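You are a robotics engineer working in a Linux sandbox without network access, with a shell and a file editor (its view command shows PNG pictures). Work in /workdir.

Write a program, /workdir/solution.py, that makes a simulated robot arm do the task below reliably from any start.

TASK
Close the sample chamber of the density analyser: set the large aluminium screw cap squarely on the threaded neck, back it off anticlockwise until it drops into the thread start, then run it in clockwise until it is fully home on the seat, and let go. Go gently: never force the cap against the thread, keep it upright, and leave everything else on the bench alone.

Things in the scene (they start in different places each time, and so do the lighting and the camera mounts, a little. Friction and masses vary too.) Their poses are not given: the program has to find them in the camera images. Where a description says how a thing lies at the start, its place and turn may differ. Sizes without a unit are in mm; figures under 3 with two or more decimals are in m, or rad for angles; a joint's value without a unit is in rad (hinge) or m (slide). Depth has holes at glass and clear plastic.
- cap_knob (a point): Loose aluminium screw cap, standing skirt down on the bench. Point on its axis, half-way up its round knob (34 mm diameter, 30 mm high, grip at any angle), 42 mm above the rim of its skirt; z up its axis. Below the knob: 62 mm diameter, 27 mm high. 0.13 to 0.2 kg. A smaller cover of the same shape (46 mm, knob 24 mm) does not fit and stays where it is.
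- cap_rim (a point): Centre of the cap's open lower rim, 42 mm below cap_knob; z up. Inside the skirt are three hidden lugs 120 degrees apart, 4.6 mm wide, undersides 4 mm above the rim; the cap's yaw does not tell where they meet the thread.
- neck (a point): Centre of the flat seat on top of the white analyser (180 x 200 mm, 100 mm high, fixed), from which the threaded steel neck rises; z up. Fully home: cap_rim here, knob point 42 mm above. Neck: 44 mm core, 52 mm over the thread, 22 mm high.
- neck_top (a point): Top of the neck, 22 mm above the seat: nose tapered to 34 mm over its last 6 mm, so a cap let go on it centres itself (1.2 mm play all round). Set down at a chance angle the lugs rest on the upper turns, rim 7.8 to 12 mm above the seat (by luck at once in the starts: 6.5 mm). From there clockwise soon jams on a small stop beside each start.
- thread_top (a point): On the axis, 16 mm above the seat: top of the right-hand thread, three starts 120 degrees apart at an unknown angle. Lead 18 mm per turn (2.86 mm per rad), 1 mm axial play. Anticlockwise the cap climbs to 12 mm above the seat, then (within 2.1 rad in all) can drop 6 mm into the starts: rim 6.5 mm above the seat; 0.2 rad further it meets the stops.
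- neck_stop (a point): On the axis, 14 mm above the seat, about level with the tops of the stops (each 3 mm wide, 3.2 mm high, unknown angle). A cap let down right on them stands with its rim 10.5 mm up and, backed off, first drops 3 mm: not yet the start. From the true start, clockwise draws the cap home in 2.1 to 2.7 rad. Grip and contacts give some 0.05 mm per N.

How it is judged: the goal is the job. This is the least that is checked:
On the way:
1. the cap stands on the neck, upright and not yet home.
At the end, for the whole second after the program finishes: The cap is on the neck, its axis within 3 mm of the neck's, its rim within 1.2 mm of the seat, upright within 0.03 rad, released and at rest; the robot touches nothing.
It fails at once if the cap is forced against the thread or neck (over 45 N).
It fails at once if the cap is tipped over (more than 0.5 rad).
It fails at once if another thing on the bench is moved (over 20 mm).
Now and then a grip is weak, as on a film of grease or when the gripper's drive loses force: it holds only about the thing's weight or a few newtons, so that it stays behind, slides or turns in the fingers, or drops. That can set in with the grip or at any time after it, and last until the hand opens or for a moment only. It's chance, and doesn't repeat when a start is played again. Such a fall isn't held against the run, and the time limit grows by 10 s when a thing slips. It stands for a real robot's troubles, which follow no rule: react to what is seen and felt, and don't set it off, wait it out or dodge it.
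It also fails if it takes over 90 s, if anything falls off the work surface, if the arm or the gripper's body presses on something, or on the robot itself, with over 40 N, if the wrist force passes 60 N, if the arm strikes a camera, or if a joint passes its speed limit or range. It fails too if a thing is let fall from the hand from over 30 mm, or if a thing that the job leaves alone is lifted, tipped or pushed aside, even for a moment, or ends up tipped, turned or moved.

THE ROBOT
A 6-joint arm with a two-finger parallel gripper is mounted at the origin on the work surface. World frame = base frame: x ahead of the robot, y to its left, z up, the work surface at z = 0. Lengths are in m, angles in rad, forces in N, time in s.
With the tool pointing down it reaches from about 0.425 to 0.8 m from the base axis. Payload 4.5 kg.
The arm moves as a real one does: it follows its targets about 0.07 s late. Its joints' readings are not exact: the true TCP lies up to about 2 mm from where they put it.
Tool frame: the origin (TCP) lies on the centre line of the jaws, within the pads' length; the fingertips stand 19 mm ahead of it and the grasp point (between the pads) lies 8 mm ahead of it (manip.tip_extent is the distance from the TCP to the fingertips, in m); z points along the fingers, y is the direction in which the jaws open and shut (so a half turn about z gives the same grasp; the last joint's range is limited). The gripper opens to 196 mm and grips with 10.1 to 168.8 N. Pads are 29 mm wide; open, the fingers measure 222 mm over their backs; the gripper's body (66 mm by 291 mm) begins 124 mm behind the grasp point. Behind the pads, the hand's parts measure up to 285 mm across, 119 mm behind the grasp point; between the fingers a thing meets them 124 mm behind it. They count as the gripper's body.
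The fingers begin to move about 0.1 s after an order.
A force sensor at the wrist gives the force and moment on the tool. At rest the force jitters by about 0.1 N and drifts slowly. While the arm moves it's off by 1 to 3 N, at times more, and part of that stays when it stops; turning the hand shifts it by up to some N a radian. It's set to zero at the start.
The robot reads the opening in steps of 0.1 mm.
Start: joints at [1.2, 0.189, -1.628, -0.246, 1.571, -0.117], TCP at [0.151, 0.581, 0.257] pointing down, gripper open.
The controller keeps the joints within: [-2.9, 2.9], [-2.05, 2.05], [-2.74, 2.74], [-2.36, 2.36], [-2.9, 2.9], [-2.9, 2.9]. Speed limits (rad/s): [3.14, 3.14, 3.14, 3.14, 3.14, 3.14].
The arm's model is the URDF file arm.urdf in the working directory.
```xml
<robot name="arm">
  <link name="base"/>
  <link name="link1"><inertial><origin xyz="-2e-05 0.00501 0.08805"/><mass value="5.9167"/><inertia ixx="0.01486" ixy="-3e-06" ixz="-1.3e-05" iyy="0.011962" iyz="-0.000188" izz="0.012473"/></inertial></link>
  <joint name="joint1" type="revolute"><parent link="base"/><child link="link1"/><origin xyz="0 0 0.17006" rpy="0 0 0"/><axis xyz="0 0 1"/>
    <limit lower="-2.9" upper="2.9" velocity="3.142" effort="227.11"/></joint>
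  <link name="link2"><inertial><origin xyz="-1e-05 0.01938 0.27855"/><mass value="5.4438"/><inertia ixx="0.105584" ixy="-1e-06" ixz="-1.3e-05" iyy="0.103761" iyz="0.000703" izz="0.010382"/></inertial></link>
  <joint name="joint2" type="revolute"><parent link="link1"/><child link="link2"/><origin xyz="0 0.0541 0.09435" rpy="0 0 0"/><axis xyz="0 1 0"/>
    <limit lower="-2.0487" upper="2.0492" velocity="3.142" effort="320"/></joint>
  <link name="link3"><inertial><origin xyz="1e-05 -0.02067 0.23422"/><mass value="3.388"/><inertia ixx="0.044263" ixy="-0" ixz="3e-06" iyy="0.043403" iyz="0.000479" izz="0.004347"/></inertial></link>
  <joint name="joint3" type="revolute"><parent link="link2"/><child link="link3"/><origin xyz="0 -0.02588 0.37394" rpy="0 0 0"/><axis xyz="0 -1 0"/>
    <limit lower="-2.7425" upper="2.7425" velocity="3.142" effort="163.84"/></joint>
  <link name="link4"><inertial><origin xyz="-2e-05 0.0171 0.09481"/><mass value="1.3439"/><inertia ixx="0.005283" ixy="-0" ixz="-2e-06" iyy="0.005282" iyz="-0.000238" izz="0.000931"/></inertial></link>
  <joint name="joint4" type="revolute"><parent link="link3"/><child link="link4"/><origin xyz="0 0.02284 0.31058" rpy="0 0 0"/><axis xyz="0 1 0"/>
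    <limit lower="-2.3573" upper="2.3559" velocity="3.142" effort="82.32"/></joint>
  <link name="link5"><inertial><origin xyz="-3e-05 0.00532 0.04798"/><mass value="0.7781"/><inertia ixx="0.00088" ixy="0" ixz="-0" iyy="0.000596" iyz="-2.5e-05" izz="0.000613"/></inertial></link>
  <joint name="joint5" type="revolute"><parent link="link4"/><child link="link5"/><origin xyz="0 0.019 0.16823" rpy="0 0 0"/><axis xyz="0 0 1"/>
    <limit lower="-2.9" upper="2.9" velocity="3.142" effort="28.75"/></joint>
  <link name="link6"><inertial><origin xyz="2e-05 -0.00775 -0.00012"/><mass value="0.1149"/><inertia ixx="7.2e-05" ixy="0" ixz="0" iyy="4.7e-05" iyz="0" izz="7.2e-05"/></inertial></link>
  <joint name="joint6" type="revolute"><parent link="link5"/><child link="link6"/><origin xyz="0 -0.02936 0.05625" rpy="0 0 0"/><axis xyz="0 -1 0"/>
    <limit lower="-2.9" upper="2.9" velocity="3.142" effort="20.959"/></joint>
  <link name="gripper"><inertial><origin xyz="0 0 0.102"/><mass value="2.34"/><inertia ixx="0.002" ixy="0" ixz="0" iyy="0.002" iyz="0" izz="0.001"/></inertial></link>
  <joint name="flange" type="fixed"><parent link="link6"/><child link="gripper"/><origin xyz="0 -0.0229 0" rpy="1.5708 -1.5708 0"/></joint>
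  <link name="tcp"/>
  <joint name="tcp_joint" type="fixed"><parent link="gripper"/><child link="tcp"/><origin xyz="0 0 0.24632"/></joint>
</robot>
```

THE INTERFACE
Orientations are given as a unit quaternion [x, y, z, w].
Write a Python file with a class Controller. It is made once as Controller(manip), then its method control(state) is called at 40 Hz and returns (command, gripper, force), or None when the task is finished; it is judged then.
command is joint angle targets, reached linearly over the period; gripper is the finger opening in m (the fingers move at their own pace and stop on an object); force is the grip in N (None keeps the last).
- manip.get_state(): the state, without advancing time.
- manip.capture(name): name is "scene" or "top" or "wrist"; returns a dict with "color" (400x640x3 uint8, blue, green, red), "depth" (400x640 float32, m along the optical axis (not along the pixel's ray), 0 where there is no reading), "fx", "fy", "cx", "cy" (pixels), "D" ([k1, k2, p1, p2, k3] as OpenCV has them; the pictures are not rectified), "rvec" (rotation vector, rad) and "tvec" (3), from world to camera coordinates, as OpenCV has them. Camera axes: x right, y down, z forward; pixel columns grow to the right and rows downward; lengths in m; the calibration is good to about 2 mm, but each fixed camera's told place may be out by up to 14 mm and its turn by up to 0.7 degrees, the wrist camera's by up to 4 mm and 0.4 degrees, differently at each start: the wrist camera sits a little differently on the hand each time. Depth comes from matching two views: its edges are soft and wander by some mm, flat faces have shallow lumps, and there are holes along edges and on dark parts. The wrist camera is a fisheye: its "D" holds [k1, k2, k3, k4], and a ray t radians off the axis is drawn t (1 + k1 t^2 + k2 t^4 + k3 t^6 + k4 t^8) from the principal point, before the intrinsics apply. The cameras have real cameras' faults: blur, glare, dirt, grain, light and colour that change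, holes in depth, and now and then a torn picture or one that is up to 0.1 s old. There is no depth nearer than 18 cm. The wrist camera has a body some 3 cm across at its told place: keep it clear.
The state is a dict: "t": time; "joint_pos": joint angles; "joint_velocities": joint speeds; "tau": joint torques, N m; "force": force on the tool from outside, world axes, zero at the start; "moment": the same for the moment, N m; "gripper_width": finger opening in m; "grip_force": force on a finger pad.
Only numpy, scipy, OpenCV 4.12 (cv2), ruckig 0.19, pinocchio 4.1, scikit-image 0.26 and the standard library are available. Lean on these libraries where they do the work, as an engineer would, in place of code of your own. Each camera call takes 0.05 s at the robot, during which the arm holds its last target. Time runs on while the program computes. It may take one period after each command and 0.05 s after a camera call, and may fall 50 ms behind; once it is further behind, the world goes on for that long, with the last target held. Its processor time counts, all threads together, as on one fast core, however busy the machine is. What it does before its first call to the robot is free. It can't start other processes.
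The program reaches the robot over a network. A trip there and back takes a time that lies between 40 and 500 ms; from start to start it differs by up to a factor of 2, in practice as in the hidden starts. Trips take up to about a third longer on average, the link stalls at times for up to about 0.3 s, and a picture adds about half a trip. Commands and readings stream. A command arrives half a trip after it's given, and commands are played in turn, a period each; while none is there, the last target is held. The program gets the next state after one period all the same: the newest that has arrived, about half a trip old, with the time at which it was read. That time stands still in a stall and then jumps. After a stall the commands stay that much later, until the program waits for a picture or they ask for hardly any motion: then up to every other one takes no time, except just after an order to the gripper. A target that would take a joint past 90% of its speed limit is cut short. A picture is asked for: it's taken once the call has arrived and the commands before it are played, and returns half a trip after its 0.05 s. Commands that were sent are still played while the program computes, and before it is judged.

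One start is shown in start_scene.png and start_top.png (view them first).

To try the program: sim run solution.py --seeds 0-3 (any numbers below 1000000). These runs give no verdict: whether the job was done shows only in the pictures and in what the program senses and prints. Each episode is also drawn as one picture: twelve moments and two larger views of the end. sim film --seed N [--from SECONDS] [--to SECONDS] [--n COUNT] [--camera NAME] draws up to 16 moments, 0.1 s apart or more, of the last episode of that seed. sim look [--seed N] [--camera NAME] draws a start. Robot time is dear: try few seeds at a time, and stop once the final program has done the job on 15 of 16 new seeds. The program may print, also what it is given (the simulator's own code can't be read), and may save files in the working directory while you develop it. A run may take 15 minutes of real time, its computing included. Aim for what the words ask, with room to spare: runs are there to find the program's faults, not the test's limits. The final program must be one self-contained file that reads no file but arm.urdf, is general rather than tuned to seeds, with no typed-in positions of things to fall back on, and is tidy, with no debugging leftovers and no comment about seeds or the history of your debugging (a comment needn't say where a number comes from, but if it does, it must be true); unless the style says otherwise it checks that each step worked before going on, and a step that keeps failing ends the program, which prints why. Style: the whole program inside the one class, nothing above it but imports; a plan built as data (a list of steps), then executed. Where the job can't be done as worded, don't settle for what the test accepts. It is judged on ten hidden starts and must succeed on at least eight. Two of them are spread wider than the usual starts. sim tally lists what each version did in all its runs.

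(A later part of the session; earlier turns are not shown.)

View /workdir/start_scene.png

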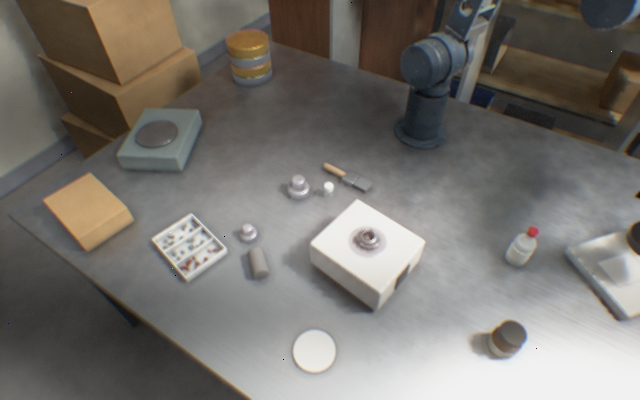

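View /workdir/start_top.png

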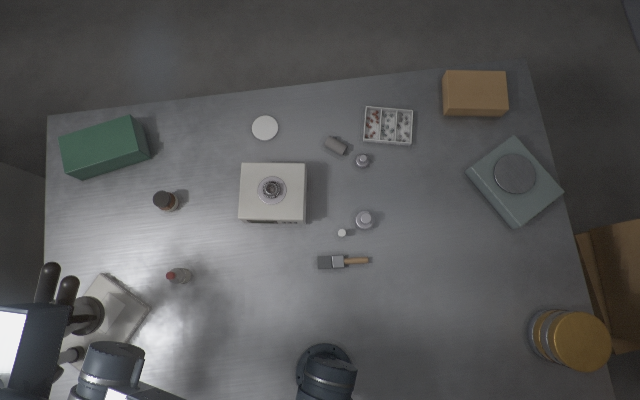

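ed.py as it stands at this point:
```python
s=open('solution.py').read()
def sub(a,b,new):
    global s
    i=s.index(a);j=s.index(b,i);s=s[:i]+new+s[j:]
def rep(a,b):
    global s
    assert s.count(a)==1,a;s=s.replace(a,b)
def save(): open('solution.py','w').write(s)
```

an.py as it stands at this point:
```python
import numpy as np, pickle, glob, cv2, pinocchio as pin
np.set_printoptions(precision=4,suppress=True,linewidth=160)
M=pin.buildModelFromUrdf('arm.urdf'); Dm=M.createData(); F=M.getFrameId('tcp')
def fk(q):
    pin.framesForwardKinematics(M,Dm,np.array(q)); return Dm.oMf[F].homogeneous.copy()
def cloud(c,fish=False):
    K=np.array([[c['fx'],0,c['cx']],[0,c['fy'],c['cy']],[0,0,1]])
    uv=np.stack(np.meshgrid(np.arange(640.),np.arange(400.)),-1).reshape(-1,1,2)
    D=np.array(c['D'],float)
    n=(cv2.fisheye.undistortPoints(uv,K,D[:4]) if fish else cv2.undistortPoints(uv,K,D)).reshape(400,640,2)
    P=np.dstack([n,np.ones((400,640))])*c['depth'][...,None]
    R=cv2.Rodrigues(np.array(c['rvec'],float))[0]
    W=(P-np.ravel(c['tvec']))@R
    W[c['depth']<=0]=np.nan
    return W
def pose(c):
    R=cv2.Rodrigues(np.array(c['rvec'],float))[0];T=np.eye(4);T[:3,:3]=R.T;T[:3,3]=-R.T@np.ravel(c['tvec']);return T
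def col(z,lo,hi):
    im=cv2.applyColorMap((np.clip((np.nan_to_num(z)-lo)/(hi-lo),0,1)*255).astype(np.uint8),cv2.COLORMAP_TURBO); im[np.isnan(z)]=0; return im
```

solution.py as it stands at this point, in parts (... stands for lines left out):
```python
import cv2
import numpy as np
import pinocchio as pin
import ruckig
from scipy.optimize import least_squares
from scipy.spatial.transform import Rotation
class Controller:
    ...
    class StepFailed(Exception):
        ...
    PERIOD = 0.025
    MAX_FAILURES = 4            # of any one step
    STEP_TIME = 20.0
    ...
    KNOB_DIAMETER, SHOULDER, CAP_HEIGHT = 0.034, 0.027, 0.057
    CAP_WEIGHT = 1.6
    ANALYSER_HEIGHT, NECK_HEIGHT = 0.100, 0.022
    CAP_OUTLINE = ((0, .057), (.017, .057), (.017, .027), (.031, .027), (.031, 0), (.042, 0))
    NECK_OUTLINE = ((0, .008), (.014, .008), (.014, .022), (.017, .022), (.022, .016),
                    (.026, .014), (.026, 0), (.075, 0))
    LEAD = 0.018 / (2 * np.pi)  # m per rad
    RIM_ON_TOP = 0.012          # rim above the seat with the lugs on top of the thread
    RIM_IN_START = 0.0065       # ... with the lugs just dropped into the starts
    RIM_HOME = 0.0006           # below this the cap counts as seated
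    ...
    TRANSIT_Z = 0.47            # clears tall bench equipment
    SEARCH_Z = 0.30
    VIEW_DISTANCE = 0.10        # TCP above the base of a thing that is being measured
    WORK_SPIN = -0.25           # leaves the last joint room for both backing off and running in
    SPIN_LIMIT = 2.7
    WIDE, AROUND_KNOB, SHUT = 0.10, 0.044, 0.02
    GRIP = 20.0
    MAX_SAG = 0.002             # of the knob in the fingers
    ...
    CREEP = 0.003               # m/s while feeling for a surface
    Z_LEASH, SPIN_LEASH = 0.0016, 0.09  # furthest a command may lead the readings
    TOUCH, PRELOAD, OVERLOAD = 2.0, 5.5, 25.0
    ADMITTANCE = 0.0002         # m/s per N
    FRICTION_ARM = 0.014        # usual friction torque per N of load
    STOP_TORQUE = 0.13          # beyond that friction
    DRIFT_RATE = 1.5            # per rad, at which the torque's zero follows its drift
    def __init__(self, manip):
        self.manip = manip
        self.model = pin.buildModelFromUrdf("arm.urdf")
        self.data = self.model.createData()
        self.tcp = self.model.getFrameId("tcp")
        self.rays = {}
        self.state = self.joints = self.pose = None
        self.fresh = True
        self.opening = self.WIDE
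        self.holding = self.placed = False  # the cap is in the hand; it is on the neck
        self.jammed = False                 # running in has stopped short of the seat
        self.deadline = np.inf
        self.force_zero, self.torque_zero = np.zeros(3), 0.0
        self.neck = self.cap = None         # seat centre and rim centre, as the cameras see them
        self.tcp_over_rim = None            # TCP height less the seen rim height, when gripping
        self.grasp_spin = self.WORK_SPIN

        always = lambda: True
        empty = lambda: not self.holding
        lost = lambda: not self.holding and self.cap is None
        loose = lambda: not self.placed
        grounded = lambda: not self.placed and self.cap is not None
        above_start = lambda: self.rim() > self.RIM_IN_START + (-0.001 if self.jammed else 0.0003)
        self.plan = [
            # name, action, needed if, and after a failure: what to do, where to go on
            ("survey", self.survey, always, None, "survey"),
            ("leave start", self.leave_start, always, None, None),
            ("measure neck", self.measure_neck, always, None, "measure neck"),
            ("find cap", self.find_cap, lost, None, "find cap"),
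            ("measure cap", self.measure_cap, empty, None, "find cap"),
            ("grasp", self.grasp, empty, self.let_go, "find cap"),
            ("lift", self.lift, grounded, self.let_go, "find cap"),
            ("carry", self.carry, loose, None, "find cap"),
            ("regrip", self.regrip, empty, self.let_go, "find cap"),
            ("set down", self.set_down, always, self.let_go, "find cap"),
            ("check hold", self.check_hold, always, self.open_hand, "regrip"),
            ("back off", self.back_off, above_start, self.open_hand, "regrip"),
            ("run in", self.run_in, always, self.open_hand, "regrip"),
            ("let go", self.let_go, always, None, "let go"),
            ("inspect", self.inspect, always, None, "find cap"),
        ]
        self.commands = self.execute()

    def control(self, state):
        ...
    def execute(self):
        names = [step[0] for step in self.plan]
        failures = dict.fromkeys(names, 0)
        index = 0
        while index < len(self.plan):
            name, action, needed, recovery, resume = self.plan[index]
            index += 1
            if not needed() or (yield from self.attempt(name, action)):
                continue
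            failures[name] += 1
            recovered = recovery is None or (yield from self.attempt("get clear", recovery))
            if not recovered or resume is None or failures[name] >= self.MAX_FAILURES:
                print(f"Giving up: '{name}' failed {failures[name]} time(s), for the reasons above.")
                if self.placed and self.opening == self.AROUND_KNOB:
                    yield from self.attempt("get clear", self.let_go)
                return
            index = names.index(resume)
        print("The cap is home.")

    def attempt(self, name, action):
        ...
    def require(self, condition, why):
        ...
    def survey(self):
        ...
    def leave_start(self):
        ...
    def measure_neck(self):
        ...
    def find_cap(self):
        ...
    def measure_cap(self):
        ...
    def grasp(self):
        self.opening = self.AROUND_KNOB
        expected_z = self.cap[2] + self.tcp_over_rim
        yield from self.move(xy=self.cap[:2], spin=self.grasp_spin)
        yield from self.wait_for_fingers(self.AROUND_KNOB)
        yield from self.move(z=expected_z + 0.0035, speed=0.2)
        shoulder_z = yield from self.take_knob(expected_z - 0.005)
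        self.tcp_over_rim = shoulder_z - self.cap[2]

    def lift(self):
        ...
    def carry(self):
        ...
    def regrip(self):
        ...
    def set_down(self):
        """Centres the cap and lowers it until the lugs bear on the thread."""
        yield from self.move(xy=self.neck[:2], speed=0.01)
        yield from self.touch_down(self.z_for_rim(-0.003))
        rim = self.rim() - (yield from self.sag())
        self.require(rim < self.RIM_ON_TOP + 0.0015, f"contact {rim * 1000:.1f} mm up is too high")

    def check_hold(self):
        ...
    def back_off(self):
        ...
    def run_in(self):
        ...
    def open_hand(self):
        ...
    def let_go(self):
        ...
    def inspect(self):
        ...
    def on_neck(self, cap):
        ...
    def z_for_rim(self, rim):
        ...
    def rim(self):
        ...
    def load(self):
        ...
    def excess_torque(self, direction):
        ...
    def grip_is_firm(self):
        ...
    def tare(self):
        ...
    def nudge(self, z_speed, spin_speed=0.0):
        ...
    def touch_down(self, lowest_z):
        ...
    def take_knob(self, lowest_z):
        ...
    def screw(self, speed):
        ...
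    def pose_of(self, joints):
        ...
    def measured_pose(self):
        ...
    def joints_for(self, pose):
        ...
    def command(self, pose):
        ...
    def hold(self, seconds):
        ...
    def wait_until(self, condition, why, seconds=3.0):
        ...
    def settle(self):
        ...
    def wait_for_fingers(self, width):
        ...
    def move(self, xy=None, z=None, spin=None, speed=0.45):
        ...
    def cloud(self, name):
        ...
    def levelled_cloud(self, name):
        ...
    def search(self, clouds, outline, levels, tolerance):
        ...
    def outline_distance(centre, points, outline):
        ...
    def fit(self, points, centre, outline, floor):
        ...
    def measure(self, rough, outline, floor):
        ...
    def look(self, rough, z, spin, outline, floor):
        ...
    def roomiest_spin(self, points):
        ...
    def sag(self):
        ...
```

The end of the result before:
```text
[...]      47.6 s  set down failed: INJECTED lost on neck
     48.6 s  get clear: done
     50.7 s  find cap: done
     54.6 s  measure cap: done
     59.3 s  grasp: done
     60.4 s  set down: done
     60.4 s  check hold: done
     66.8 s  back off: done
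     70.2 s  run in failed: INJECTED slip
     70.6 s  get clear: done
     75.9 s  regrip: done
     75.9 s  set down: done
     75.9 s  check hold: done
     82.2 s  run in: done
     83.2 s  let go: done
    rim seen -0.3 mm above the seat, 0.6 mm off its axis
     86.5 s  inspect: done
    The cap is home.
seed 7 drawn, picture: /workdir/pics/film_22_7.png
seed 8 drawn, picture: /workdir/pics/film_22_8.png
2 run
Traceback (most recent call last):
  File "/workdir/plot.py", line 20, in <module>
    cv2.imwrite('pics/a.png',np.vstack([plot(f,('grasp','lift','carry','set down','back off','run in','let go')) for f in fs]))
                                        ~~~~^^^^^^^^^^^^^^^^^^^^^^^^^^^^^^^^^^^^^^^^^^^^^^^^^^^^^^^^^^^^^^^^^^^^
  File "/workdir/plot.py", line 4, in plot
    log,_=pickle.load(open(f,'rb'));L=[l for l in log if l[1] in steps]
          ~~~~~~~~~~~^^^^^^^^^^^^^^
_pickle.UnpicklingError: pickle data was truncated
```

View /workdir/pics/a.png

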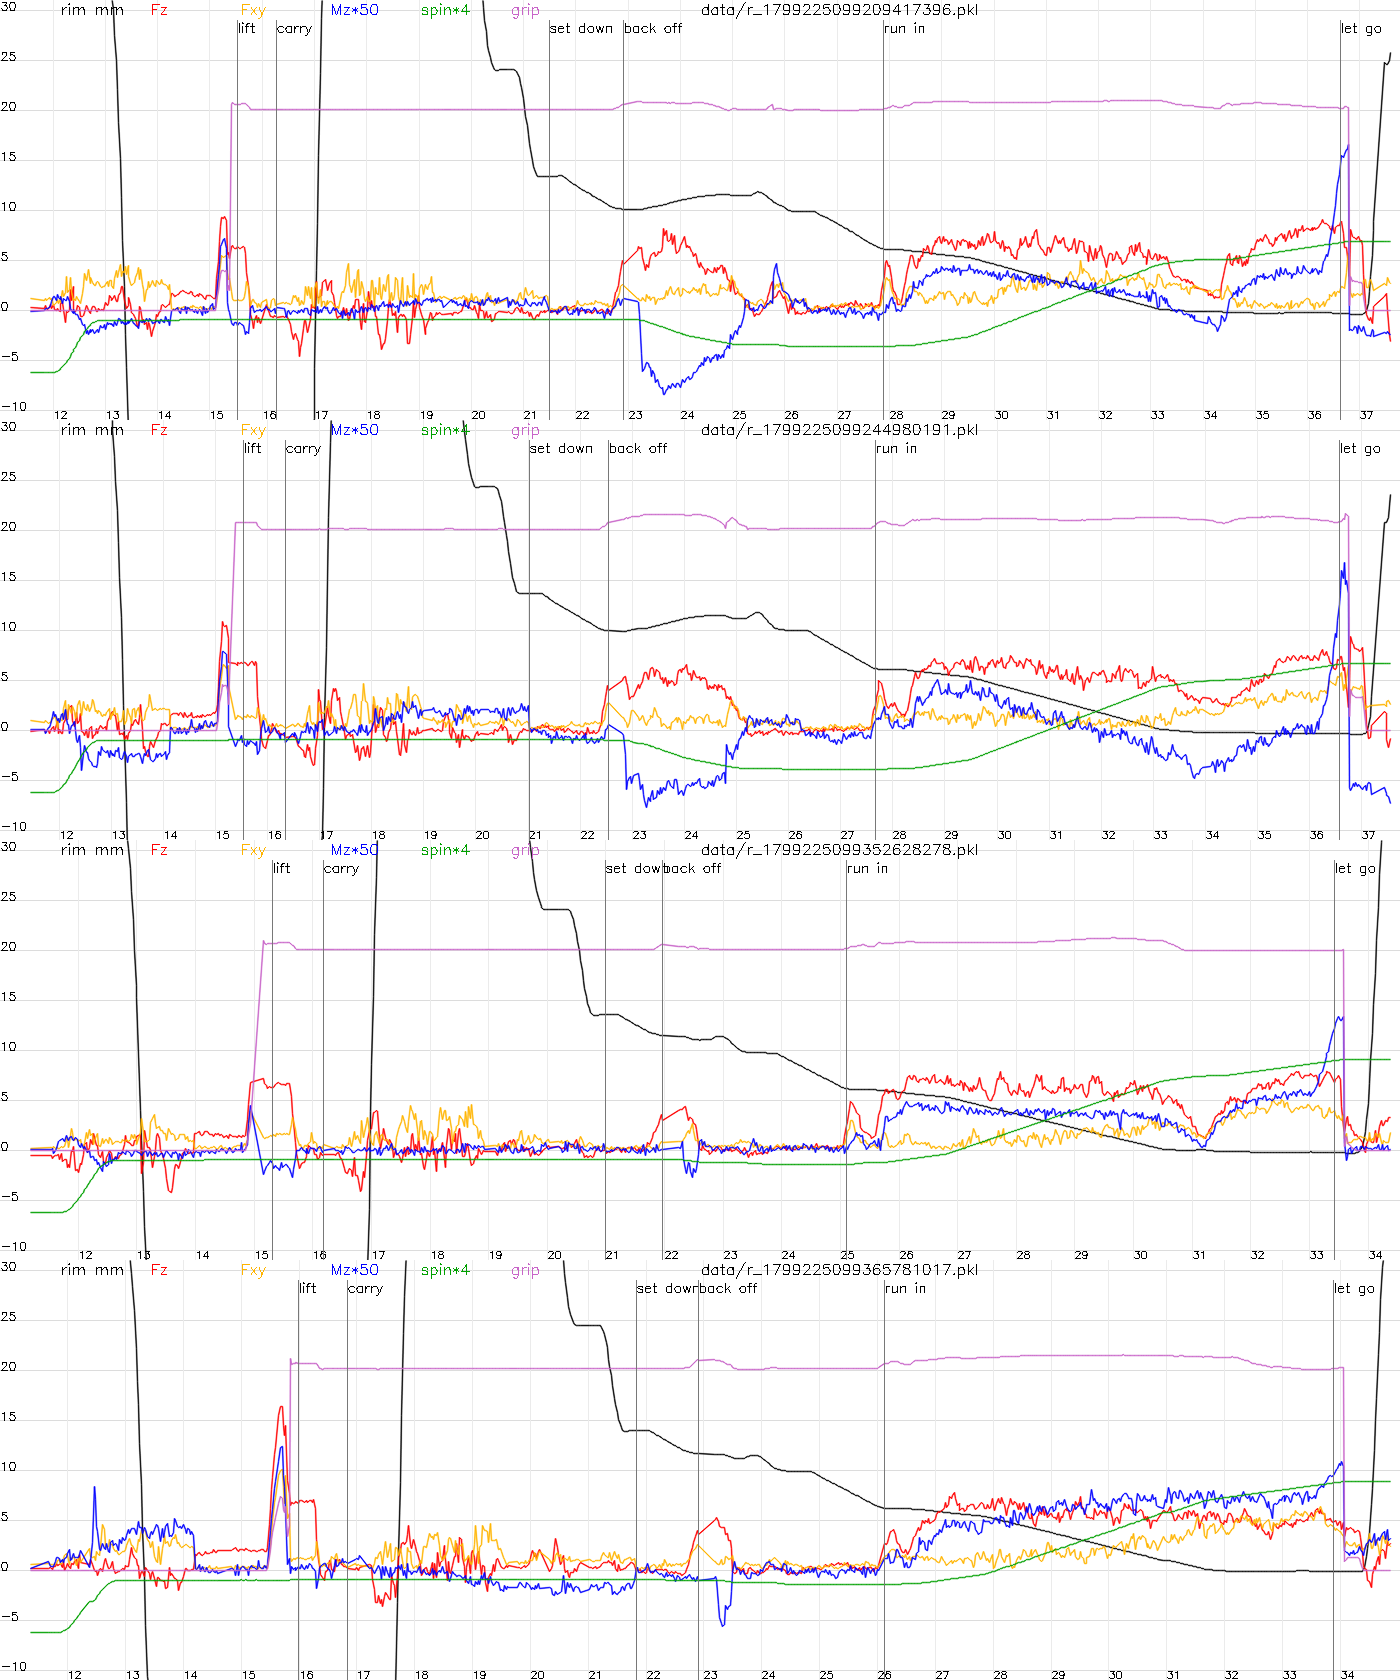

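```bash
cd /workdir; rm -f data/r_17992252882*; python3 - <<'E'
from ed import *
rep("expected_z + 0.0035","expected_z + 0.0045")
rep('''        self.require(rim < self.RIM_ON_TOP + 0.0015, f"contact {rim * 1000:.1f} mm up is too high")
''','''        print(f"rim felt {rim * 1000:.1f} mm above the seat")
        self.require(rim < self.RIM_ON_TOP + 0.0015, "the cap rests above the thread")
''')
rep('''                print(f"Giving up: '{name}' failed''','''                print(f"Giving up: '{name}' failed''')
rep("        above_start = lambda: self.rim() > self.RIM_IN_START + (-0.001 if self.jammed else 0.0003)\n",
"        # After a jam, a cap at about the height of the starts is not trusted to be in them.\n        above_start = lambda: self.rim() > self.RIM_IN_START + (-0.001 if self.jammed else 0.0003)\n")
rep('''        yield from self.move(xy=self.neck[:2], speed=0.01)
''','''        yield from self.move(xy=self.neck[:2], speed=0.01)
''')
save()
E
cat solution.py; awk 'length>105' solution.py
```

```text
import cv2
import numpy as np
import pinocchio as pin
import ruckig
from scipy.optimize import least_squares
from scipy.spatial.transform import Rotation


class Controller:
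    """Screws the large cap onto the density analyser.

    The tool always points down, so a pose is [x, y, z, spin]: the TCP and the angle of the last
    joint, which grows clockwise seen from above. The knob is held with the fingertips on the
    cap's shoulder, so under load the hand's height tells the rim's height even if the grip slips.
    Steps and motions are generators that yield one command per period.
    """

    class StepFailed(Exception):
        """A step did not do what it should; the message says why."""

    PERIOD = 0.025
    MAX_FAILURES = 4            # of any one step
    STEP_TIME = 20.0

    # The parts. Outlines are (radius, height) corners from the axis outwards.
    KNOB_DIAMETER, SHOULDER, CAP_HEIGHT = 0.034, 0.027, 0.057
    CAP_WEIGHT = 1.6
    ANALYSER_HEIGHT, NECK_HEIGHT = 0.100, 0.022
    CAP_OUTLINE = ((0, .057), (.017, .057), (.017, .027), (.031, .027), (.031, 0), (.042, 0))
    NECK_OUTLINE = ((0, .008), (.014, .008), (.014, .022), (.017, .022), (.022, .016),
                    (.026, .014), (.026, 0), (.075, 0))
    LEAD = 0.018 / (2 * np.pi)  # m per rad
    RIM_ON_TOP = 0.012          # rim above the seat with the lugs on top of the thread
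    RIM_IN_START = 0.0065       # ... with the lugs just dropped into the starts
    RIM_HOME = 0.0006           # below this the cap counts as seated

    # The hand.
    TRANSIT_Z = 0.47            # clears tall bench equipment
    SEARCH_Z = 0.30
    VIEW_DISTANCE = 0.10        # TCP above the base of a thing that is being measured
    WORK_SPIN = -0.25           # leaves the last joint room for both backing off and running in
    SPIN_LIMIT = 2.7
    WIDE, AROUND_KNOB, SHUT = 0.10, 0.044, 0.02
    GRIP = 20.0
    MAX_SAG = 0.002             # of the knob in the fingers

    # Contact.
    CREEP = 0.003               # m/s while feeling for a surface
    Z_LEASH, SPIN_LEASH = 0.0016, 0.09  # furthest a command may lead the readings
    TOUCH, PRELOAD, OVERLOAD = 2.0, 5.5, 25.0
    ADMITTANCE = 0.0002         # m/s per N
    FRICTION_ARM = 0.014        # usual friction torque per N of load
    STOP_TORQUE = 0.13          # beyond that friction
    DRIFT_RATE = 1.5            # per rad, at which the torque's zero follows its drift

    def __init__(self, manip):
        self.manip = manip
        self.model = pin.buildModelFromUrdf("arm.urdf")
        self.data = self.model.createData()
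        self.tcp = self.model.getFrameId("tcp")
        self.rays = {}
        self.state = self.joints = self.pose = None
        self.fresh = True
        self.opening = self.WIDE
        self.holding = self.placed = False  # the cap is in the hand; it is on the neck
        self.jammed = False                 # running in has stopped short of the seat
        self.deadline = np.inf
        self.force_zero, self.torque_zero = np.zeros(3), 0.0
        self.neck = self.cap = None         # seat centre and rim centre, as the cameras see them
        self.tcp_over_rim = None            # TCP height less the seen rim height, when gripping
        self.grasp_spin = self.WORK_SPIN

        always = lambda: True
        empty = lambda: not self.holding
        lost = lambda: not self.holding and self.cap is None
        loose = lambda: not self.placed
        grounded = lambda: not self.placed and self.cap is not None
        # After a jam, a cap at about the height of the starts is not trusted to be in them.
        above_start = lambda: self.rim() > self.RIM_IN_START + (-0.001 if self.jammed else 0.0003)
        self.plan = [
            # name, action, needed if, and after a failure: what to do, where to go on
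            ("survey", self.survey, always, None, "survey"),
            ("leave start", self.leave_start, always, None, None),
            ("measure neck", self.measure_neck, always, None, "measure neck"),
            ("find cap", self.find_cap, lost, None, "find cap"),
            ("measure cap", self.measure_cap, empty, None, "find cap"),
            ("grasp", self.grasp, empty, self.let_go, "find cap"),
            ("lift", self.lift, grounded, self.let_go, "find cap"),
            ("carry", self.carry, loose, None, "find cap"),
            ("regrip", self.regrip, empty, self.let_go, "find cap"),
            ("set down", self.set_down, always, self.let_go, "find cap"),
            ("check hold", self.check_hold, always, self.open_hand, "regrip"),
            ("back off", self.back_off, above_start, self.open_hand, "regrip"),
            ("run in", self.run_in, always, self.open_hand, "regrip"),
            ("let go", self.let_go, always, None, "let go"),
            ("inspect", self.inspect, always, None, "find cap"),
        ]
        self.commands = self.execute()

    def control(self, state):
        if self.state is None:
            self.joints = np.array(state["joint_pos"])
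            self.pose = self.pose_of(self.joints)
        else:
            self.fresh = state["t"] > self.state["t"]
        self.state = state
        return next(self.commands, None)

    def execute(self):
        names = [step[0] for step in self.plan]
        failures = dict.fromkeys(names, 0)
        index = 0
        while index < len(self.plan):
            name, action, needed, recovery, resume = self.plan[index]
            index += 1
            if not needed() or (yield from self.attempt(name, action)):
                continue
            failures[name] += 1
            recovered = recovery is None or (yield from self.attempt("get clear", recovery))
            if not recovered or resume is None or failures[name] >= self.MAX_FAILURES:
                print(f"Giving up: '{name}' failed {failures[name]} time(s), for the reasons above.")
                if self.placed and self.opening == self.AROUND_KNOB:
                    yield from self.attempt("get clear", self.let_go)
                return
            index = names.index(resume)
        print("The cap is home.")

    def attempt(self, name, action):
        self.deadline = self.state["t"] + self.STEP_TIME
        try:
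            yield from action()
        except self.StepFailed as why:
            print(f"{self.state['t']:5.1f} s  {name} failed: {why}")
            return False
        print(f"{self.state['t']:5.1f} s  {name}: done")
        return True

    def require(self, condition, why):
        if not condition:
            raise self.StepFailed(why)

    # ------------------------------------------------------------------ steps

    def survey(self):
        """Finds neck and cap roughly with the fixed cameras."""
        yield from self.hold(0.05)
        clouds = [self.levelled_cloud(name) for name in ("top", "scene")]
        self.neck = self.search(clouds, self.NECK_OUTLINE, [self.ANALYSER_HEIGHT], 0.007)
        self.require(self.neck is not None, "no neck in sight")
        self.cap = self.search(clouds, self.CAP_OUTLINE, [0.0], 0.009)

    def leave_start(self):
        """Goes straight up, then swings round to the analyser above everything."""
        yield from self.move(z=self.TRANSIT_Z)
        swung = self.neck[:2] * np.hypot(*self.pose[:2]) / np.hypot(*self.neck[:2])
        yield from self.move(xy=swung, spin=-np.pi / 2)

    def measure_neck(self):
        self.neck, _ = yield from self.measure(self.neck, self.NECK_OUTLINE, -0.006)
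        self.tcp_over_rim = (self.SHOULDER + self.manip.tip_extent
                             + self.ANALYSER_HEIGHT - self.neck[2])

    def find_cap(self):
        """Looks for a lost cap on the bench, on the analyser and on the neck."""
        self.opening = self.AROUND_KNOB
        yield from self.move(z=self.SEARCH_Z)
        self.opening = self.WIDE
        levels = [0.0, self.ANALYSER_HEIGHT, self.ANALYSER_HEIGHT + self.RIM_ON_TOP]
        for spin in (-np.pi / 2, np.pi / 2):
            yield from self.move(spin=spin)
            yield from self.settle()
            clouds = [self.levelled_cloud(name) for name in ("wrist", "scene", "top")]
            self.cap = self.search(clouds, self.CAP_OUTLINE, levels, 0.009)
            if self.cap is not None:
                return
        raise self.StepFailed("no upright cap in sight")

    def measure_cap(self):
        rough, self.cap = self.cap, None
        self.cap, points = yield from self.measure(rough, self.CAP_OUTLINE, 0.016)
        self.placed = self.on_neck(self.cap)
        self.grasp_spin = self.WORK_SPIN if self.placed else self.roomiest_spin(points)

    def grasp(self):
        self.opening = self.AROUND_KNOB
        expected_z = self.cap[2] + self.tcp_over_rim
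        yield from self.move(xy=self.cap[:2], spin=self.grasp_spin)
        yield from self.wait_for_fingers(self.AROUND_KNOB)
        yield from self.move(z=expected_z + 0.0045, speed=0.2)
        shoulder_z = yield from self.take_knob(expected_z - 0.005)
        self.tcp_over_rim = shoulder_z - self.cap[2]

    def lift(self):
        """Lifts the cap a little and makes sure that it came along."""
        rest_z, height = self.pose[2], 0.012
        yield from self.move(z=rest_z + height, speed=0.08)
        sag = yield from self.sag()
        if sag > self.MAX_SAG or not self.grip_is_firm():
            yield from self.move(z=rest_z + np.clip(sag + 0.001, 0.001, height), speed=0.04)
            raise self.StepFailed(f"weak grip, the cap slid {sag * 1000:.0f} mm")

    def carry(self):
        """Takes the cap over the neck, high enough to clear it even if the knob slides."""
        self.cap = None
        yield from self.move(z=self.z_for_rim(self.NECK_HEIGHT + 0.03), speed=0.3)
        yield from self.move(xy=self.neck[:2], spin=self.WORK_SPIN, speed=0.35)
        for rim in (self.NECK_HEIGHT + 0.002, self.RIM_ON_TOP + 0.0015):
            sag = yield from self.sag()
            yield from self.move(z=self.z_for_rim(rim + max(sag, 0)), speed=0.08)
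        yield from self.tare()
        self.cap, self.placed = self.neck + [0, 0, self.RIM_ON_TOP], True

    def regrip(self):
        """Takes a fresh hold of the cap on the neck, first centring it with a pinch at right angles."""
        across = self.WORK_SPIN + np.copysign(np.pi / 2, self.pose[3] - self.WORK_SPIN)
        clear_z = min(self.pose[2] + 0.0015, self.z_for_rim(self.RIM_ON_TOP + 0.003))
        yield from self.move(z=clear_z, speed=0.08)
        yield from self.move(xy=self.neck[:2], spin=across)
        yield from self.settle()
        self.opening = self.SHUT
        yield from self.wait_for_fingers(self.KNOB_DIAMETER)
        yield from self.hold(0.1)
        self.opening = self.AROUND_KNOB
        yield from self.wait_for_fingers(self.AROUND_KNOB)
        yield from self.move(spin=self.WORK_SPIN)
        yield from self.take_knob(self.z_for_rim(-0.003))

    def set_down(self):
        """Centres the cap and lowers it until the lugs bear on the thread."""
        yield from self.move(xy=self.neck[:2], speed=0.01)
        yield from self.touch_down(self.z_for_rim(-0.003))
        rim = self.rim() - (yield from self.sag())
        print(f"rim felt {rim * 1000:.1f} mm above the seat")
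        self.require(rim < self.RIM_ON_TOP + 0.0015, "the cap rests above the thread")

    def check_hold(self):
        sag = yield from self.sag()
        self.require(sag < self.MAX_SAG, f"the cap has slid {sag * 1000:.0f} mm in the fingers")

    def back_off(self):
        """Turns anticlockwise, pressing lightly, until the cap drops into the thread starts."""
        peak = mark_rim = self.rim()
        mark_spin = self.pose[3]
        while self.excess_torque(-1) < self.STOP_TORQUE:
            rim = self.rim()
            peak = max(peak, rim)
            if peak - rim > 0.0009:
                # Off an edge: turn clear of it and sink. The drop off a stop is only half as deep.
                yield from self.move(spin=self.pose[3] - 0.04)
                yield from self.tare()
                yield from self.touch_down(self.z_for_rim(0.003))
                yield from self.check_hold()
                if peak - self.rim() > 0.0043:
                    return
                peak = rim = self.rim()
            if abs(rim - mark_rim) > 0.0005:
                mark_rim, mark_spin = rim, self.pose[3]
            self.require(mark_spin - self.pose[3] < 0.8, "the cap does not turn with the fingers")
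            near_stop = rim < self.RIM_IN_START + 0.001
            near_edge = rim > self.RIM_ON_TOP - 0.001
            yield from self.screw(-0.18 if near_stop else -0.25 if near_edge else -0.45)
        # Only a cap that is already in the starts meets the stops going this way.
        self.require(self.rim() < self.RIM_IN_START + 0.0015, "the cap will not turn back")

    def run_in(self):
        """Turns clockwise, following the lead, until the cap is just snug on the seat."""
        first_spin = mark_spin = self.pose[3]
        mark_rim = self.rim()
        while self.excess_torque(+1) < self.STOP_TORQUE:
            rim = self.rim()
            if mark_rim - rim > 0.0005:
                mark_rim, mark_spin = rim, self.pose[3]
            self.require(self.pose[3] - mark_spin < 0.9, "the cap does not turn with the fingers")
            careful = rim < 0.0003 or self.pose[3] - first_spin < 0.25
            yield from self.screw(0.2 if careful else 0.5)
        self.jammed = self.rim() > self.RIM_HOME
        self.require(not self.jammed, f"the cap jammed {self.rim() * 1000:.1f} mm above the seat")

    def open_hand(self):
        """Stops pressing and turning, and frees the knob."""
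        self.holding = False
        self.pose[2] = max(self.pose[2], self.measured_pose()[2]) + 0.0005
        self.opening = self.AROUND_KNOB
        yield from self.wait_for_fingers(self.AROUND_KNOB)

    def let_go(self):
        yield from self.open_hand()
        yield from self.move(z=self.pose[2] + 0.045, speed=0.2)

    def inspect(self):
        self.cap = None
        self.cap, _ = yield from self.measure(self.neck, self.CAP_OUTLINE, 0.016)
        offset = self.cap - self.neck
        print(f"rim seen {offset[2] * 1000:.1f} mm above the seat, "
              f"{np.hypot(*offset[:2]) * 1000:.1f} mm off its axis")
        self.require(self.on_neck(self.cap) and offset[2] < self.RIM_HOME, "the cap is not home")

    # ------------------------------------------------------------------ contact

    def on_neck(self, cap):
        offset = cap - self.neck
        return np.hypot(*offset[:2]) < 0.003 and offset[2] < self.RIM_ON_TOP + 0.002

    def z_for_rim(self, rim):
        return self.neck[2] + self.tcp_over_rim + rim

    def rim(self):
        """Height of the held cap's rim above the seat."""
        return self.measured_pose()[2] - self.z_for_rim(0)

    def load(self):
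        return self.state["force"][2] - self.force_zero[2]

    def excess_torque(self, direction):
        """Torque against a turn (+1 clockwise) beyond the friction that the load explains."""
< truncated lines 316-327 >
...ate["force"], self.state["moment"][2]])
        mean = np.mean(readings, axis=0)
        self.force_zero, self.torque_zero = mean[:3], mean[3]

    def nudge(self, z_speed, spin_speed=0.0):
        """One period of contact motion, leashed to the readings so that delay cannot build force."""
        force = np.linalg.norm(self.state["force"] - self.force_zero)
        self.require(force < self.OVERLOAD, f"too much force, {force:.0f} N")
        pose, actual = self.pose.copy(), self.measured_pose()
        if self.fresh:
            pose[2] = np.clip(pose[2] + z_speed * self.PERIOD,
                              actual[2] - self.Z_LEASH, actual[2] + self.Z_LEASH)
            pose[3] += spin_speed * self.PERIOD
        yield from self.command(pose)

    def touch_down(self, lowest_z):
        while self.load() < self.TOUCH:
            self.require(self.pose[2] > lowest_z, "felt nothing where contact was expected")
            yield from self.nudge(-self.CREEP)
        self.pose[2] = self.measured_pose()[2]

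    def take_knob(self, lowest_z):
        """Feels for the shoulder with the fingertips and closes there; returns that height."""
        yield from self.tare()
        yield from self.touch_down(lowest_z)
        shoulder_z = self.pose[2]
        self.pose[2] += 0.0002
        self.opening = self.SHUT
        yield from self.wait_for_fingers(self.KNOB_DIAMETER)
        yield from self.hold(0.15)
        self.holding = True
        self.force_zero[2] -= self.CAP_WEIGHT
        return shoulder_z

    def screw(self, speed):
        """One period of turning under a light load; without contact the cap sinks instead."""
        self.require(self.grip_is_firm(), "the grip has gone weak")
        self.require(abs(self.pose[3]) < self.SPIN_LIMIT, "the wrist has no more turn left")
        load = self.load()
        speed *= np.interp(load, [self.TOUCH, 0.7 * self.PRELOAD, 2 * self.PRELOAD, 3 * self.PRELOAD],
                           [0, 1, 1, 0])
        if abs(self.pose[3] - self.measured_pose()[3]) > self.SPIN_LEASH:
            speed = 0.0
        self.torque_zero += self.DRIFT_RATE * speed * self.PERIOD * self.excess_torque(np.sign(speed))
        follow = -self.LEAD * speed if self.rim() > 0.0002 else 0.0
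        sink = np.interp(load, [0.4 * self.TOUCH, self.TOUCH], [0.7 * self.CREEP, 0])
        yield from self.nudge(follow - sink + self.ADMITTANCE * (load - self.PRELOAD), speed)

    # ------------------------------------------------------------------ motion

    def pose_of(self, joints):
        pin.framesForwardKinematics(self.model, self.data, np.asarray(joints))
        return np.append(self.data.oMf[self.tcp].translation, joints[5])

    def measured_pose(self):
        return self.pose_of(self.state["joint_pos"])

    def joints_for(self, pose):
        joints = np.append(self.joints[:5], pose[3])
        for _ in range(30):
            jacobian = pin.computeFrameJacobian(self.model, self.data, joints, self.tcp,
                                                pin.LOCAL_WORLD_ALIGNED)
            frame = pin.updateFramePlacement(self.model, self.data, self.tcp)
            error = np.append(pose[:3] - frame.translation,
                              np.cross(frame.rotation[:, 2], [0, 0, -1])[:2])
            if np.abs(error).max() < 1e-6:
                break
            joints[:5] += np.linalg.solve(jacobian[:5, :5], error)
        self.require(np.abs(error).max() < 1e-6
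                     and np.all(np.abs(joints) < self.model.upperPositionLimit - 0.01),
                     "the pose is out of reach")
        return joints

    def command(self, pose):
        self.require(self.state["t"] < self.deadline, "it takes too long")
        if self.holding and self.state["gripper_width"] < self.KNOB_DIAMETER - 0.004:
            self.holding = False
            raise self.StepFailed("the cap has left the fingers")
        self.joints = self.joints_for(pose)
        self.pose = np.array(pose)
        yield self.joints, self.opening, self.GRIP

    def hold(self, seconds):
        for _ in range(round(seconds / self.PERIOD)):
            yield from self.command(self.pose)

    def wait_until(self, condition, why, seconds=3.0):
        for _ in range(round(seconds / self.PERIOD)):
            if condition():
                return
            yield from self.command(self.pose)
        raise self.StepFailed(why)

    def settle(self):
        yield from self.wait_until(
            lambda: np.abs(self.state["joint_pos"] - self.joints).max() < 0.004
            and np.abs(self.state["joint_velocities"]).max() < 0.004, "the arm does not come to rest")

    def wait_for_fingers(self, width):
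        yield from self.wait_until(lambda: abs(self.state["gripper_width"] - width) < 0.002,
                                   f"the fingers did not stop at {width * 1000:.0f} mm")

    def move(self, xy=None, z=None, spin=None, speed=0.45):
        """Jerk-limited move, straight in cylinder coordinates about the base."""
        x, y = self.pose[:2]
        start = [np.arctan2(y, x), np.hypot(x, y), *self.pose[2:]]
        x, y = self.pose[:2] if xy is None else xy
        goal = [np.arctan2(y, x), np.hypot(x, y),
                start[2] if z is None else z, start[3] if spin is None else spin]
        limits = np.array([speed / 0.6, speed, speed, 2.3])
        request = ruckig.InputParameter(4)
        request.current_position, request.target_position = start, goal
        request.max_velocity, request.max_acceleration = limits, 3 * limits
        request.max_jerk = 25 * limits
        request.synchronization = ruckig.Synchronization.Phase
        path = ruckig.Trajectory(4)
        ruckig.Ruckig(4).calculate(request, path)
        force_before = np.array(self.state["force"])
        for t in np.arange(0, path.duration, self.PERIOD) + self.PERIOD:
            force = np.linalg.norm(self.state["force"] - force_before)
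            self.require(force < self.OVERLOAD, "the hand ran into something")
            angle, radius, height, turn = path.at_time(min(t, path.duration))[0]
            yield from self.command([radius * np.cos(angle), radius * np.sin(angle), height, turn])

    # ------------------------------------------------------------------ vision

    def cloud(self, name):
        """World points seen by a camera, and the camera's place."""
        shot = self.manip.capture(name)
        if name not in self.rays:
            intrinsics = np.array([[shot["fx"], 0, shot["cx"]], [0, shot["fy"], shot["cy"]], [0, 0, 1]])
            pixels = np.indices(shot["depth"].shape)[::-1].reshape(2, -1).T.astype(float, order="C")
            undistort = cv2.fisheye.undistortPoints if name == "wrist" else cv2.undistortPoints
            flat = undistort(pixels[:, None], intrinsics, np.array(shot["D"], float))[:, 0]
            self.rays[name] = np.column_stack([flat, np.ones(len(flat))])
        depth = shot["depth"].ravel()
        rotation = cv2.Rodrigues(np.array(shot["rvec"], float))[0]
        eye = -rotation.T @ np.ravel(shot["tvec"])
        return (self.rays[name][depth > 0] * depth[depth > 0, None]) @ rotation + eye, eye

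    def levelled_cloud(self, name):
        """Points within the arm's reach, turned and shifted so that the bench is at z = 0."""
        points, eye = self.cloud(name)
        reach = np.hypot(points[:, 0], points[:, 1])
        points = points[(reach > 0.25) & (reach < 0.92) & (points[:, 0] > 0)]
        sample = points[::7]
        design, plane = np.column_stack([sample[:, :2], np.ones(len(sample))]), np.zeros(3)
        for band in (0.04, 0.015, 0.008, 0.005):
            bench = np.abs(design @ plane - sample[:, 2]) < band
            if bench.sum() < 100:
                return points
            plane = np.linalg.lstsq(design[bench], sample[bench, 2], rcond=None)[0]
        tilt = Rotation.align_vectors([[0, 0, 1]], [[-plane[0], -plane[1], 1]])[0]
        points = tilt.apply(points - eye) + eye
        return points - [0, 0, np.median(points[::7][bench, 2])]

    def search(self, clouds, outline, levels, tolerance):
        """Base centre of the best match of an upright round thing in the clouds' height maps."""
        cell, shape, origin = 0.003, (320, 640), np.array([0, -0.96])
        radii, heights = np.transpose(outline)
        half = int(radii[-1] / cell)
        radius = np.hypot(*np.mgrid[-half:half + 1, -half:half + 1]) * cell
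        disc = (radius <= radii[-1]).astype(float)
        template = cv2.GaussianBlur(np.interp(radius, radii, heights), (0, 0), 1) * disc
        correlate = lambda image, kernel: cv2.filter2D(image, -1, kernel, borderType=cv2.BORDER_CONSTANT)
        best, best_cost = None, tolerance ** 2
        for points in clouds:
            cells = np.ravel_multi_index(((points[:, :2] - origin) / cell).astype(int).T, shape, "clip")
            count = np.bincount(cells, minlength=np.prod(shape)).reshape(shape)
            height = np.bincount(cells, points[:, 2], np.prod(shape)).reshape(shape) / np.maximum(count, 1)
            seen = (count > 0).astype(float)
            area = np.maximum(correlate(seen, disc), 1)
            mean_height, mean_template = correlate(height, disc) / area, correlate(seen, template) / area
            height_variance = correlate(height ** 2, disc) / area - mean_height ** 2
            template_variance = correlate(seen, template ** 2) / area - mean_template ** 2
            covariance = correlate(height, template) / area - mean_height * mean_template
            base = mean_height - mean_template
            cost = height_variance + template_variance - 2 * covariance
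            valid = ((area > 0.3 * disc.sum()) & (cost < 0.7 * height_variance)
                     & (template_variance > 0.5 * template[disc > 0].var())
                     & np.any([np.abs(base - level) < 0.007 for level in levels], axis=0))
            index = np.unravel_index(np.where(valid, cost, np.inf).argmin(), shape)
            if valid[index] and cost[index] < best_cost:
                best = np.append(origin + (np.array(index) + 0.5) * cell, base[index])
                best_cost = cost[index]
        return best

    @staticmethod
    def outline_distance(centre, points, outline):
        """Distance of each point from the surface that the outline sweeps round the centre."""
        offset = points - centre
        corners, edges = np.array(outline[:-1]), np.diff(outline, axis=0)
        away = np.column_stack([np.hypot(offset[:, 0], offset[:, 1]), offset[:, 2]])[:, None] - corners
        along = np.clip((away * edges).sum(2) / (edges ** 2).sum(1), 0, 1)
        return np.linalg.norm(away - along[..., None] * edges, axis=2).min(1)

    def fit(self, points, centre, outline, floor):
        """Base centre that fits the outline to the points more than `floor` above the base."""
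        for scale in (0.005, 0.002, 0.001):
            offset = points - centre
            near = points[(np.hypot(offset[:, 0], offset[:, 1]) < 0.033 + 3 * scale)
                          & (offset[:, 2] > floor) & (offset[:, 2] < 0.08)]
            if len(near) < 300:
                return None
            near = near[::len(near) // 2000 + 1]
            centre = least_squares(self.outline_distance, centre, args=(near, outline), loss="soft_l1",
                                   f_scale=scale, x_scale=0.001, ftol=1e-4, max_nfev=25).x
        on_outline = self.outline_distance(centre, near, outline) < 0.002
        on_top = near[:, 2] - centre[2] > np.max(outline, axis=0)[1] - 0.003
        return centre if on_outline.mean() > 0.7 and on_top.mean() > 0.04 else None

    def measure(self, rough, outline, floor):
        """Fits a thing in two wrist views half a turn apart, which cancels the camera's offset."""
        self.opening = self.WIDE
        view_z = rough[2] + self.VIEW_DISTANCE + 0.5 * np.max(outline, axis=0)[1]
        if np.hypot(*(rough[:2] - self.pose[:2])) > 0.02:
            view_z = max(view_z, self.ANALYSER_HEIGHT + 0.08)
            yield from self.move(z=max(view_z, self.pose[2]))
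        first = np.copysign(np.pi / 2, self.pose[3])
        centre, points = yield from self.look(rough, view_z, first, outline, floor)
        if np.hypot(*(centre - rough)[:2]) > 0.01:
            rough = centre
            centre, points = yield from self.look(rough, view_z, first, outline, floor)
        other, more = yield from self.look(rough, view_z, -first, outline, floor)
        self.require(np.linalg.norm(centre - other) < 0.018, "the two views disagree")
        return (centre + other) / 2, np.vstack([points - centre, more - other])

    def look(self, rough, z, spin, outline, floor):
        """One wrist view from above the rough place: the fitted centre and the points round it."""
        yield from self.move(xy=rough[:2], z=z, spin=spin)
        yield from self.settle()
        points = np.empty((0, 3))
        for pictures in range(1, 6):
            seen = self.cloud("wrist")[0]
            near = np.abs(seen - rough).max(1) < 0.075
            points = np.vstack([points, seen[near]])
            if pictures > 1:
                levels = rough[2] + np.array([-0.005, 0.005])
                guess = self.search([points], outline[:-1] + ((0.042, 0),), levels, 0.012)
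                centre = self.fit(points, rough if guess is None else guess, outline, floor)
                if centre is not None:
                    return centre, points
        raise self.StepFailed("what the wrist camera sees has the wrong shape")

    def roomiest_spin(self, points):
        """The spin at which the fingers stay furthest from things round the cap (points about it)."""
        obstacles = points[(points[:, 2] > self.SHOULDER - 0.005)
                           & (np.hypot(points[:, 0], points[:, 1]) > 0.036), :2]
        spins = self.WORK_SPIN + np.array([0, -1, 1, -2, 2, -3, 3, 4]) * np.pi / 8
        crowding = []
        for spin in spins:
            self.pose_of(np.append(self.joints[:5], spin))
            local = np.abs(obstacles @ self.data.oMf[self.tcp].rotation[:2, :2])
            crowding.append(np.sum((local[:, 0] < 0.025) & (local[:, 1] < 0.06)) // 50)
        return spins[np.argmin(crowding)]

    def sag(self):
        """How far the cap has slid down in the fingers, by the wrist camera."""
        yield from self.settle()
        for _ in range(3):
            points = self.cloud("wrist")[0]
            actual = self.measured_pose()
            offset = points - [*actual[:2], actual[2] - self.tcp_over_rim]
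            top = offset[(np.hypot(offset[:, 0], offset[:, 1]) < 0.009)
                         & (np.abs(offset[:, 2] - 0.04) < 0.025), 2]
            if len(top) > 15:
                return self.CAP_HEIGHT - np.median(top)
        print("the knob cannot be seen; going on by feel")
        return 0.0
            height = np.bincount(cells, points[:, 2], np.prod(shape)).reshape(shape) / np.maximum(count, 1)
```

```bash
cd /workdir; python3 - <<'E'
from ed import *
rep('''        on_top = near[:, 2] - centre[2] > np.max(outline, axis=0)[1] - 0.003
        return centre if on_outline.mean() > 0.7 and on_top.mean() > 0.04 else None''',
'''        upper = near[:, 2] - centre[2] > 0.6 * np.max(outline, axis=0)[1]
        return centre if on_outline.mean() > 0.7 and upper.mean() > 0.03 else None''')
rep("        first = np.copysign(np.pi / 2, self.pose[3])\n","        side, skew = np.copysign(np.pi / 2, self.pose[3]), self.VIEW_SKEWS[self.bad_views % 3]\n")
sub("        centre, points = yield from self.look(rough, view_z, first","        self.require(np.linalg.norm(centre - other)",'''        centre, points = yield from self.look(rough, view_z, skew + side, outline, floor)
        if np.hypot(*(centre - rough)[:2]) > 0.01:
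            rough = centre
            centre, points = yield from self.look(rough, view_z, skew + side, outline, floor)
        other, more = yield from self.look(rough, view_z, skew - side, outline, floor)
''')
rep('''        raise self.StepFailed("what the wrist''','''        self.bad_views += 1
        raise self.StepFailed("what the wrist''')
rep("    WORK_SPIN =","    VIEW_SKEWS = (0, 0.7, -0.7)  # tried in turn when glare spoils a view\n    WORK_SPIN =")
rep("        self.rays = {}\n","        self.rays = {}\n        self.bad_views = 0\n")
rep('''            height = np.bincount(cells, points[:, 2], np.prod(shape)).reshape(shape) / np.maximum(count, 1)
''','''            total = np.bincount(cells, points[:, 2], np.prod(shape)).reshape(shape)
            height = total / np.maximum(count, 1)
''')
rep('''        """Centres the cap and lowers''','''        """Centres the cap and lowers''')
save()
E
cat > fz.py <<'E'
from an import *
from solution import Controller
class Mn: tip_extent=.019
C=Controller(Mn());C.state={'force':np.zeros(3),'t':0};r=np.random.default_rng(0)
def cmd(p): C.pose=np.array(p); yield 0
C.command=cmd;C.pose=np.array([.5,.1,.2,0]);bad=0
for i in range(20000):
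    e=lambda:r.normal()*10.**r.integers(-17,0)
    C.pose=np.array([r.uniform(.4,.6),r.uniform(-.4,.4),r.uniform(0,.4),r.uniform(-2,2)])
    g=C.pose+[e(),e(),e(),e()*10]
    k={n:v for n,v in dict(xy=g[:2],z=g[2],spin=g[3]).items() if r.random()<.6}
    try: next(C.move(**k,speed=r.choice([.01,.04,.08,.2,.45])),None)
    except Exception as x: bad+=1;print(repr(x)[:200])
print('bad',bad)
E
python3 fz.py | tail -5; python3 off.py -3 | head -30; sim run solution.py --seeds 100-107 | grep -v ': done'
```

```text
bad 0
data/r_1799225099244980191.pkl
   top [0.494 0.104 0.1  ] [ 0.473 -0.202  0.001] [ 0.473 -0.202  0.001]
   scene [0.496 0.101 0.101] [ 0.476 -0.205  0.005] [ 0.476 -0.205  0.005]
   ('measure neck', -2) [-0.1  8.8  1.1] [-1.   7.8  1.3]
   ('measure neck', 2) [-6.  3.  1.] [-4.7  4.1  1.2]
   ('measure cap', 2) [0.  3.  2.6] [-1.6  2.3  0.8]
   ('measure cap', -2) [3.  3.  2.7] [4.1 3.9 0.8]
   ('inspect', 2) [-0.1 -0.1  3.3] [-2.1 -2.   0.7]
   ('inspect', -2) [2.9 2.9 3.2] [2.  3.  0.8]
data/r_1799225099352628278.pkl
   top [0.442 0.161 0.1  ] [ 0.548 -0.163  0.001] [ 0.548 -0.163  0.001]
   scene [0.436 0.161 0.101] [ 0.542 -0.16   0.003] [ 0.542 -0.16   0.003]
   ('measure neck', -2) [ 2.8 -3.1  3.9] [ 3.7 -2.5  3.9]
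   ('measure neck', 2) [3.  0.  3.9] [2.1 0.  3.9]
   ('measure cap', 2) [ 3.2 -0.   5.3] [2.6 0.3 3.5]
   ('measure cap', -2) [ 3.  -3.1  5.5] [ 2.9 -1.9  3.5]
   ('inspect', 2) [0.1 4.1 6.2] [-0.6  1.2  3.6]
   ('inspect', -2) [-0.  -1.9  5.8] [ 0.6 -0.2  3.6]
data/r_1799225099365781017.pkl
   top [0.526 0.107 0.099] [ 0.524 -0.214  0.001] [ 0.524 -0.214  0.001]
   scene [0.532 0.101 0.101] [ 0.532 -0.223  0.003] [ 0.532 -0.223  0.003]
   ('measure neck', -2) [ 2.9 -0.2  6.1] [ 1.9 -0.3  6.2]
   ('measure neck', 2) [-3.  3.  6.] [-1.9  3.6  6. ]
   ('measure cap', 2) [ 6.3 -3.1  7.6] [ 4.3 -2.6  5.9]
   ('measure cap', -2) [ 6.  -9.1  7.5] [ 5.9 -7.4  5.9]
   ('inspect', 2) [0.1 4.2 8.4] [-1.5  1.6  5.7]
   ('inspect', -2) [ 3.  -1.6  7.8] [ 2.1 -0.8  5.8]
seed 100: ran (39.92 s, 0.5 s of it while the program computed)
  peaks (forces smoothed over 0.04 s; joint_speed as a share of its limit): {'wrist_N': 10.36, 'joint_speed': 0.73}
  printed:
    rim felt 6.7 mm above the seat
    rim seen -0.2 mm above the seat, 0.6 mm off its axis
    The cap is home.
seed 101: ran (39.56 s, 0.65 s of it while the program computed)
  peaks (forces smoothed over 0.04 s; joint_speed as a share of its limit): {'wrist_N': 8.47, 'joint_speed': 0.73}
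  printed:
    rim felt 6.4 mm above the seat
    rim seen -0.4 mm above the seat, 0.6 mm off its axis
    The cap is home.
seed 102: ran (39.66 s, 0.62 s of it while the program computed)
  peaks (forces smoothed over 0.04 s; joint_speed as a share of its limit): {'wrist_N': 11.08, 'joint_speed': 0.73}
  printed:
    rim felt 6.7 mm above the seat
    rim seen -0.3 mm above the seat, 0.7 mm off its axis
    The cap is home.
seed 103: ran (49.91 s, 0.51 s of it while the program computed)
  peaks (forces smoothed over 0.04 s; joint_speed as a share of its limit): {'wrist_N': 16.05, 'joint_speed': 0.73}
  printed:
    rim felt 10.2 mm above the seat
    rim seen -0.4 mm above the seat, 0.5 mm off its axis
    The cap is home.
seed 104: ran (54.93 s, 0.56 s of it while the program computed)
  peaks (forces smoothed over 0.04 s; joint_speed as a share of its limit): {'wrist_N': 13.4, 'joint_speed': 0.73}
  printed:
    rim felt 9.7 mm above the seat
     26.9 s  run in failed: the cap jammed 6.9 mm above the seat
    rim felt 6.7 mm above the seat
     33.0 s  back off failed: the grip has gone weak
    rim felt 6.6 mm above the seat
    rim seen -0.3 mm above the seat, 0.6 mm off its axis
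    The cap is home.
seed 105: ran (42.03 s, 0.7 s of it while the program computed)
  peaks (forces smoothed over 0.04 s; joint_speed as a share of its limit): {'wrist_N': 10.19, 'joint_speed': 0.73}
  printed:
    rim felt 11.6 mm above the seat
    rim seen -0.3 mm above the seat, 1.1 mm off its axis
    The cap is home.
seed 106: ran (46.0 s, 0.5 s of it while the program computed)
  peaks (forces smoothed over 0.04 s; joint_speed as a share of its limit): {'wrist_N': 18.31, 'joint_speed': 0.73}
  printed:
    rim felt 8.1 mm above the seat
    rim seen -0.3 mm above the seat, 0.8 mm off its axis
    The cap is home.
seed 107: ran (52.79 s, 0.59 s of it while the program computed)
  peaks (forces smoothed over 0.04 s; joint_speed as a share of its limit): {'wrist_N': 10.85, 'joint_speed': 0.73}
  printed:
    rim felt 9.3 mm above the seat
     24.4 s  check hold failed: the cap has slid 4 mm in the fingers
    rim felt 9.1 mm above the seat
    rim seen -0.3 mm above the seat, 0.8 mm off its axis
    The cap is home.
seed 100 drawn, picture: /workdir/pics/film_30_100.png
seed 101 drawn, picture: /workdir/pics/film_30_101.png
seed 102 drawn, picture: /workdir/pics/film_30_102.png
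seed 103 drawn, picture: /workdir/pics/film_30_103.png
seed 104 drawn, picture: /workdir/pics/film_30_104.png
seed 105 drawn, picture: /workdir/pics/film_30_105.png
seed 106 drawn, picture: /workdir/pics/film_30_106.png
seed 107 drawn, picture: /workdir/pics/film_30_107.png
8 run
```

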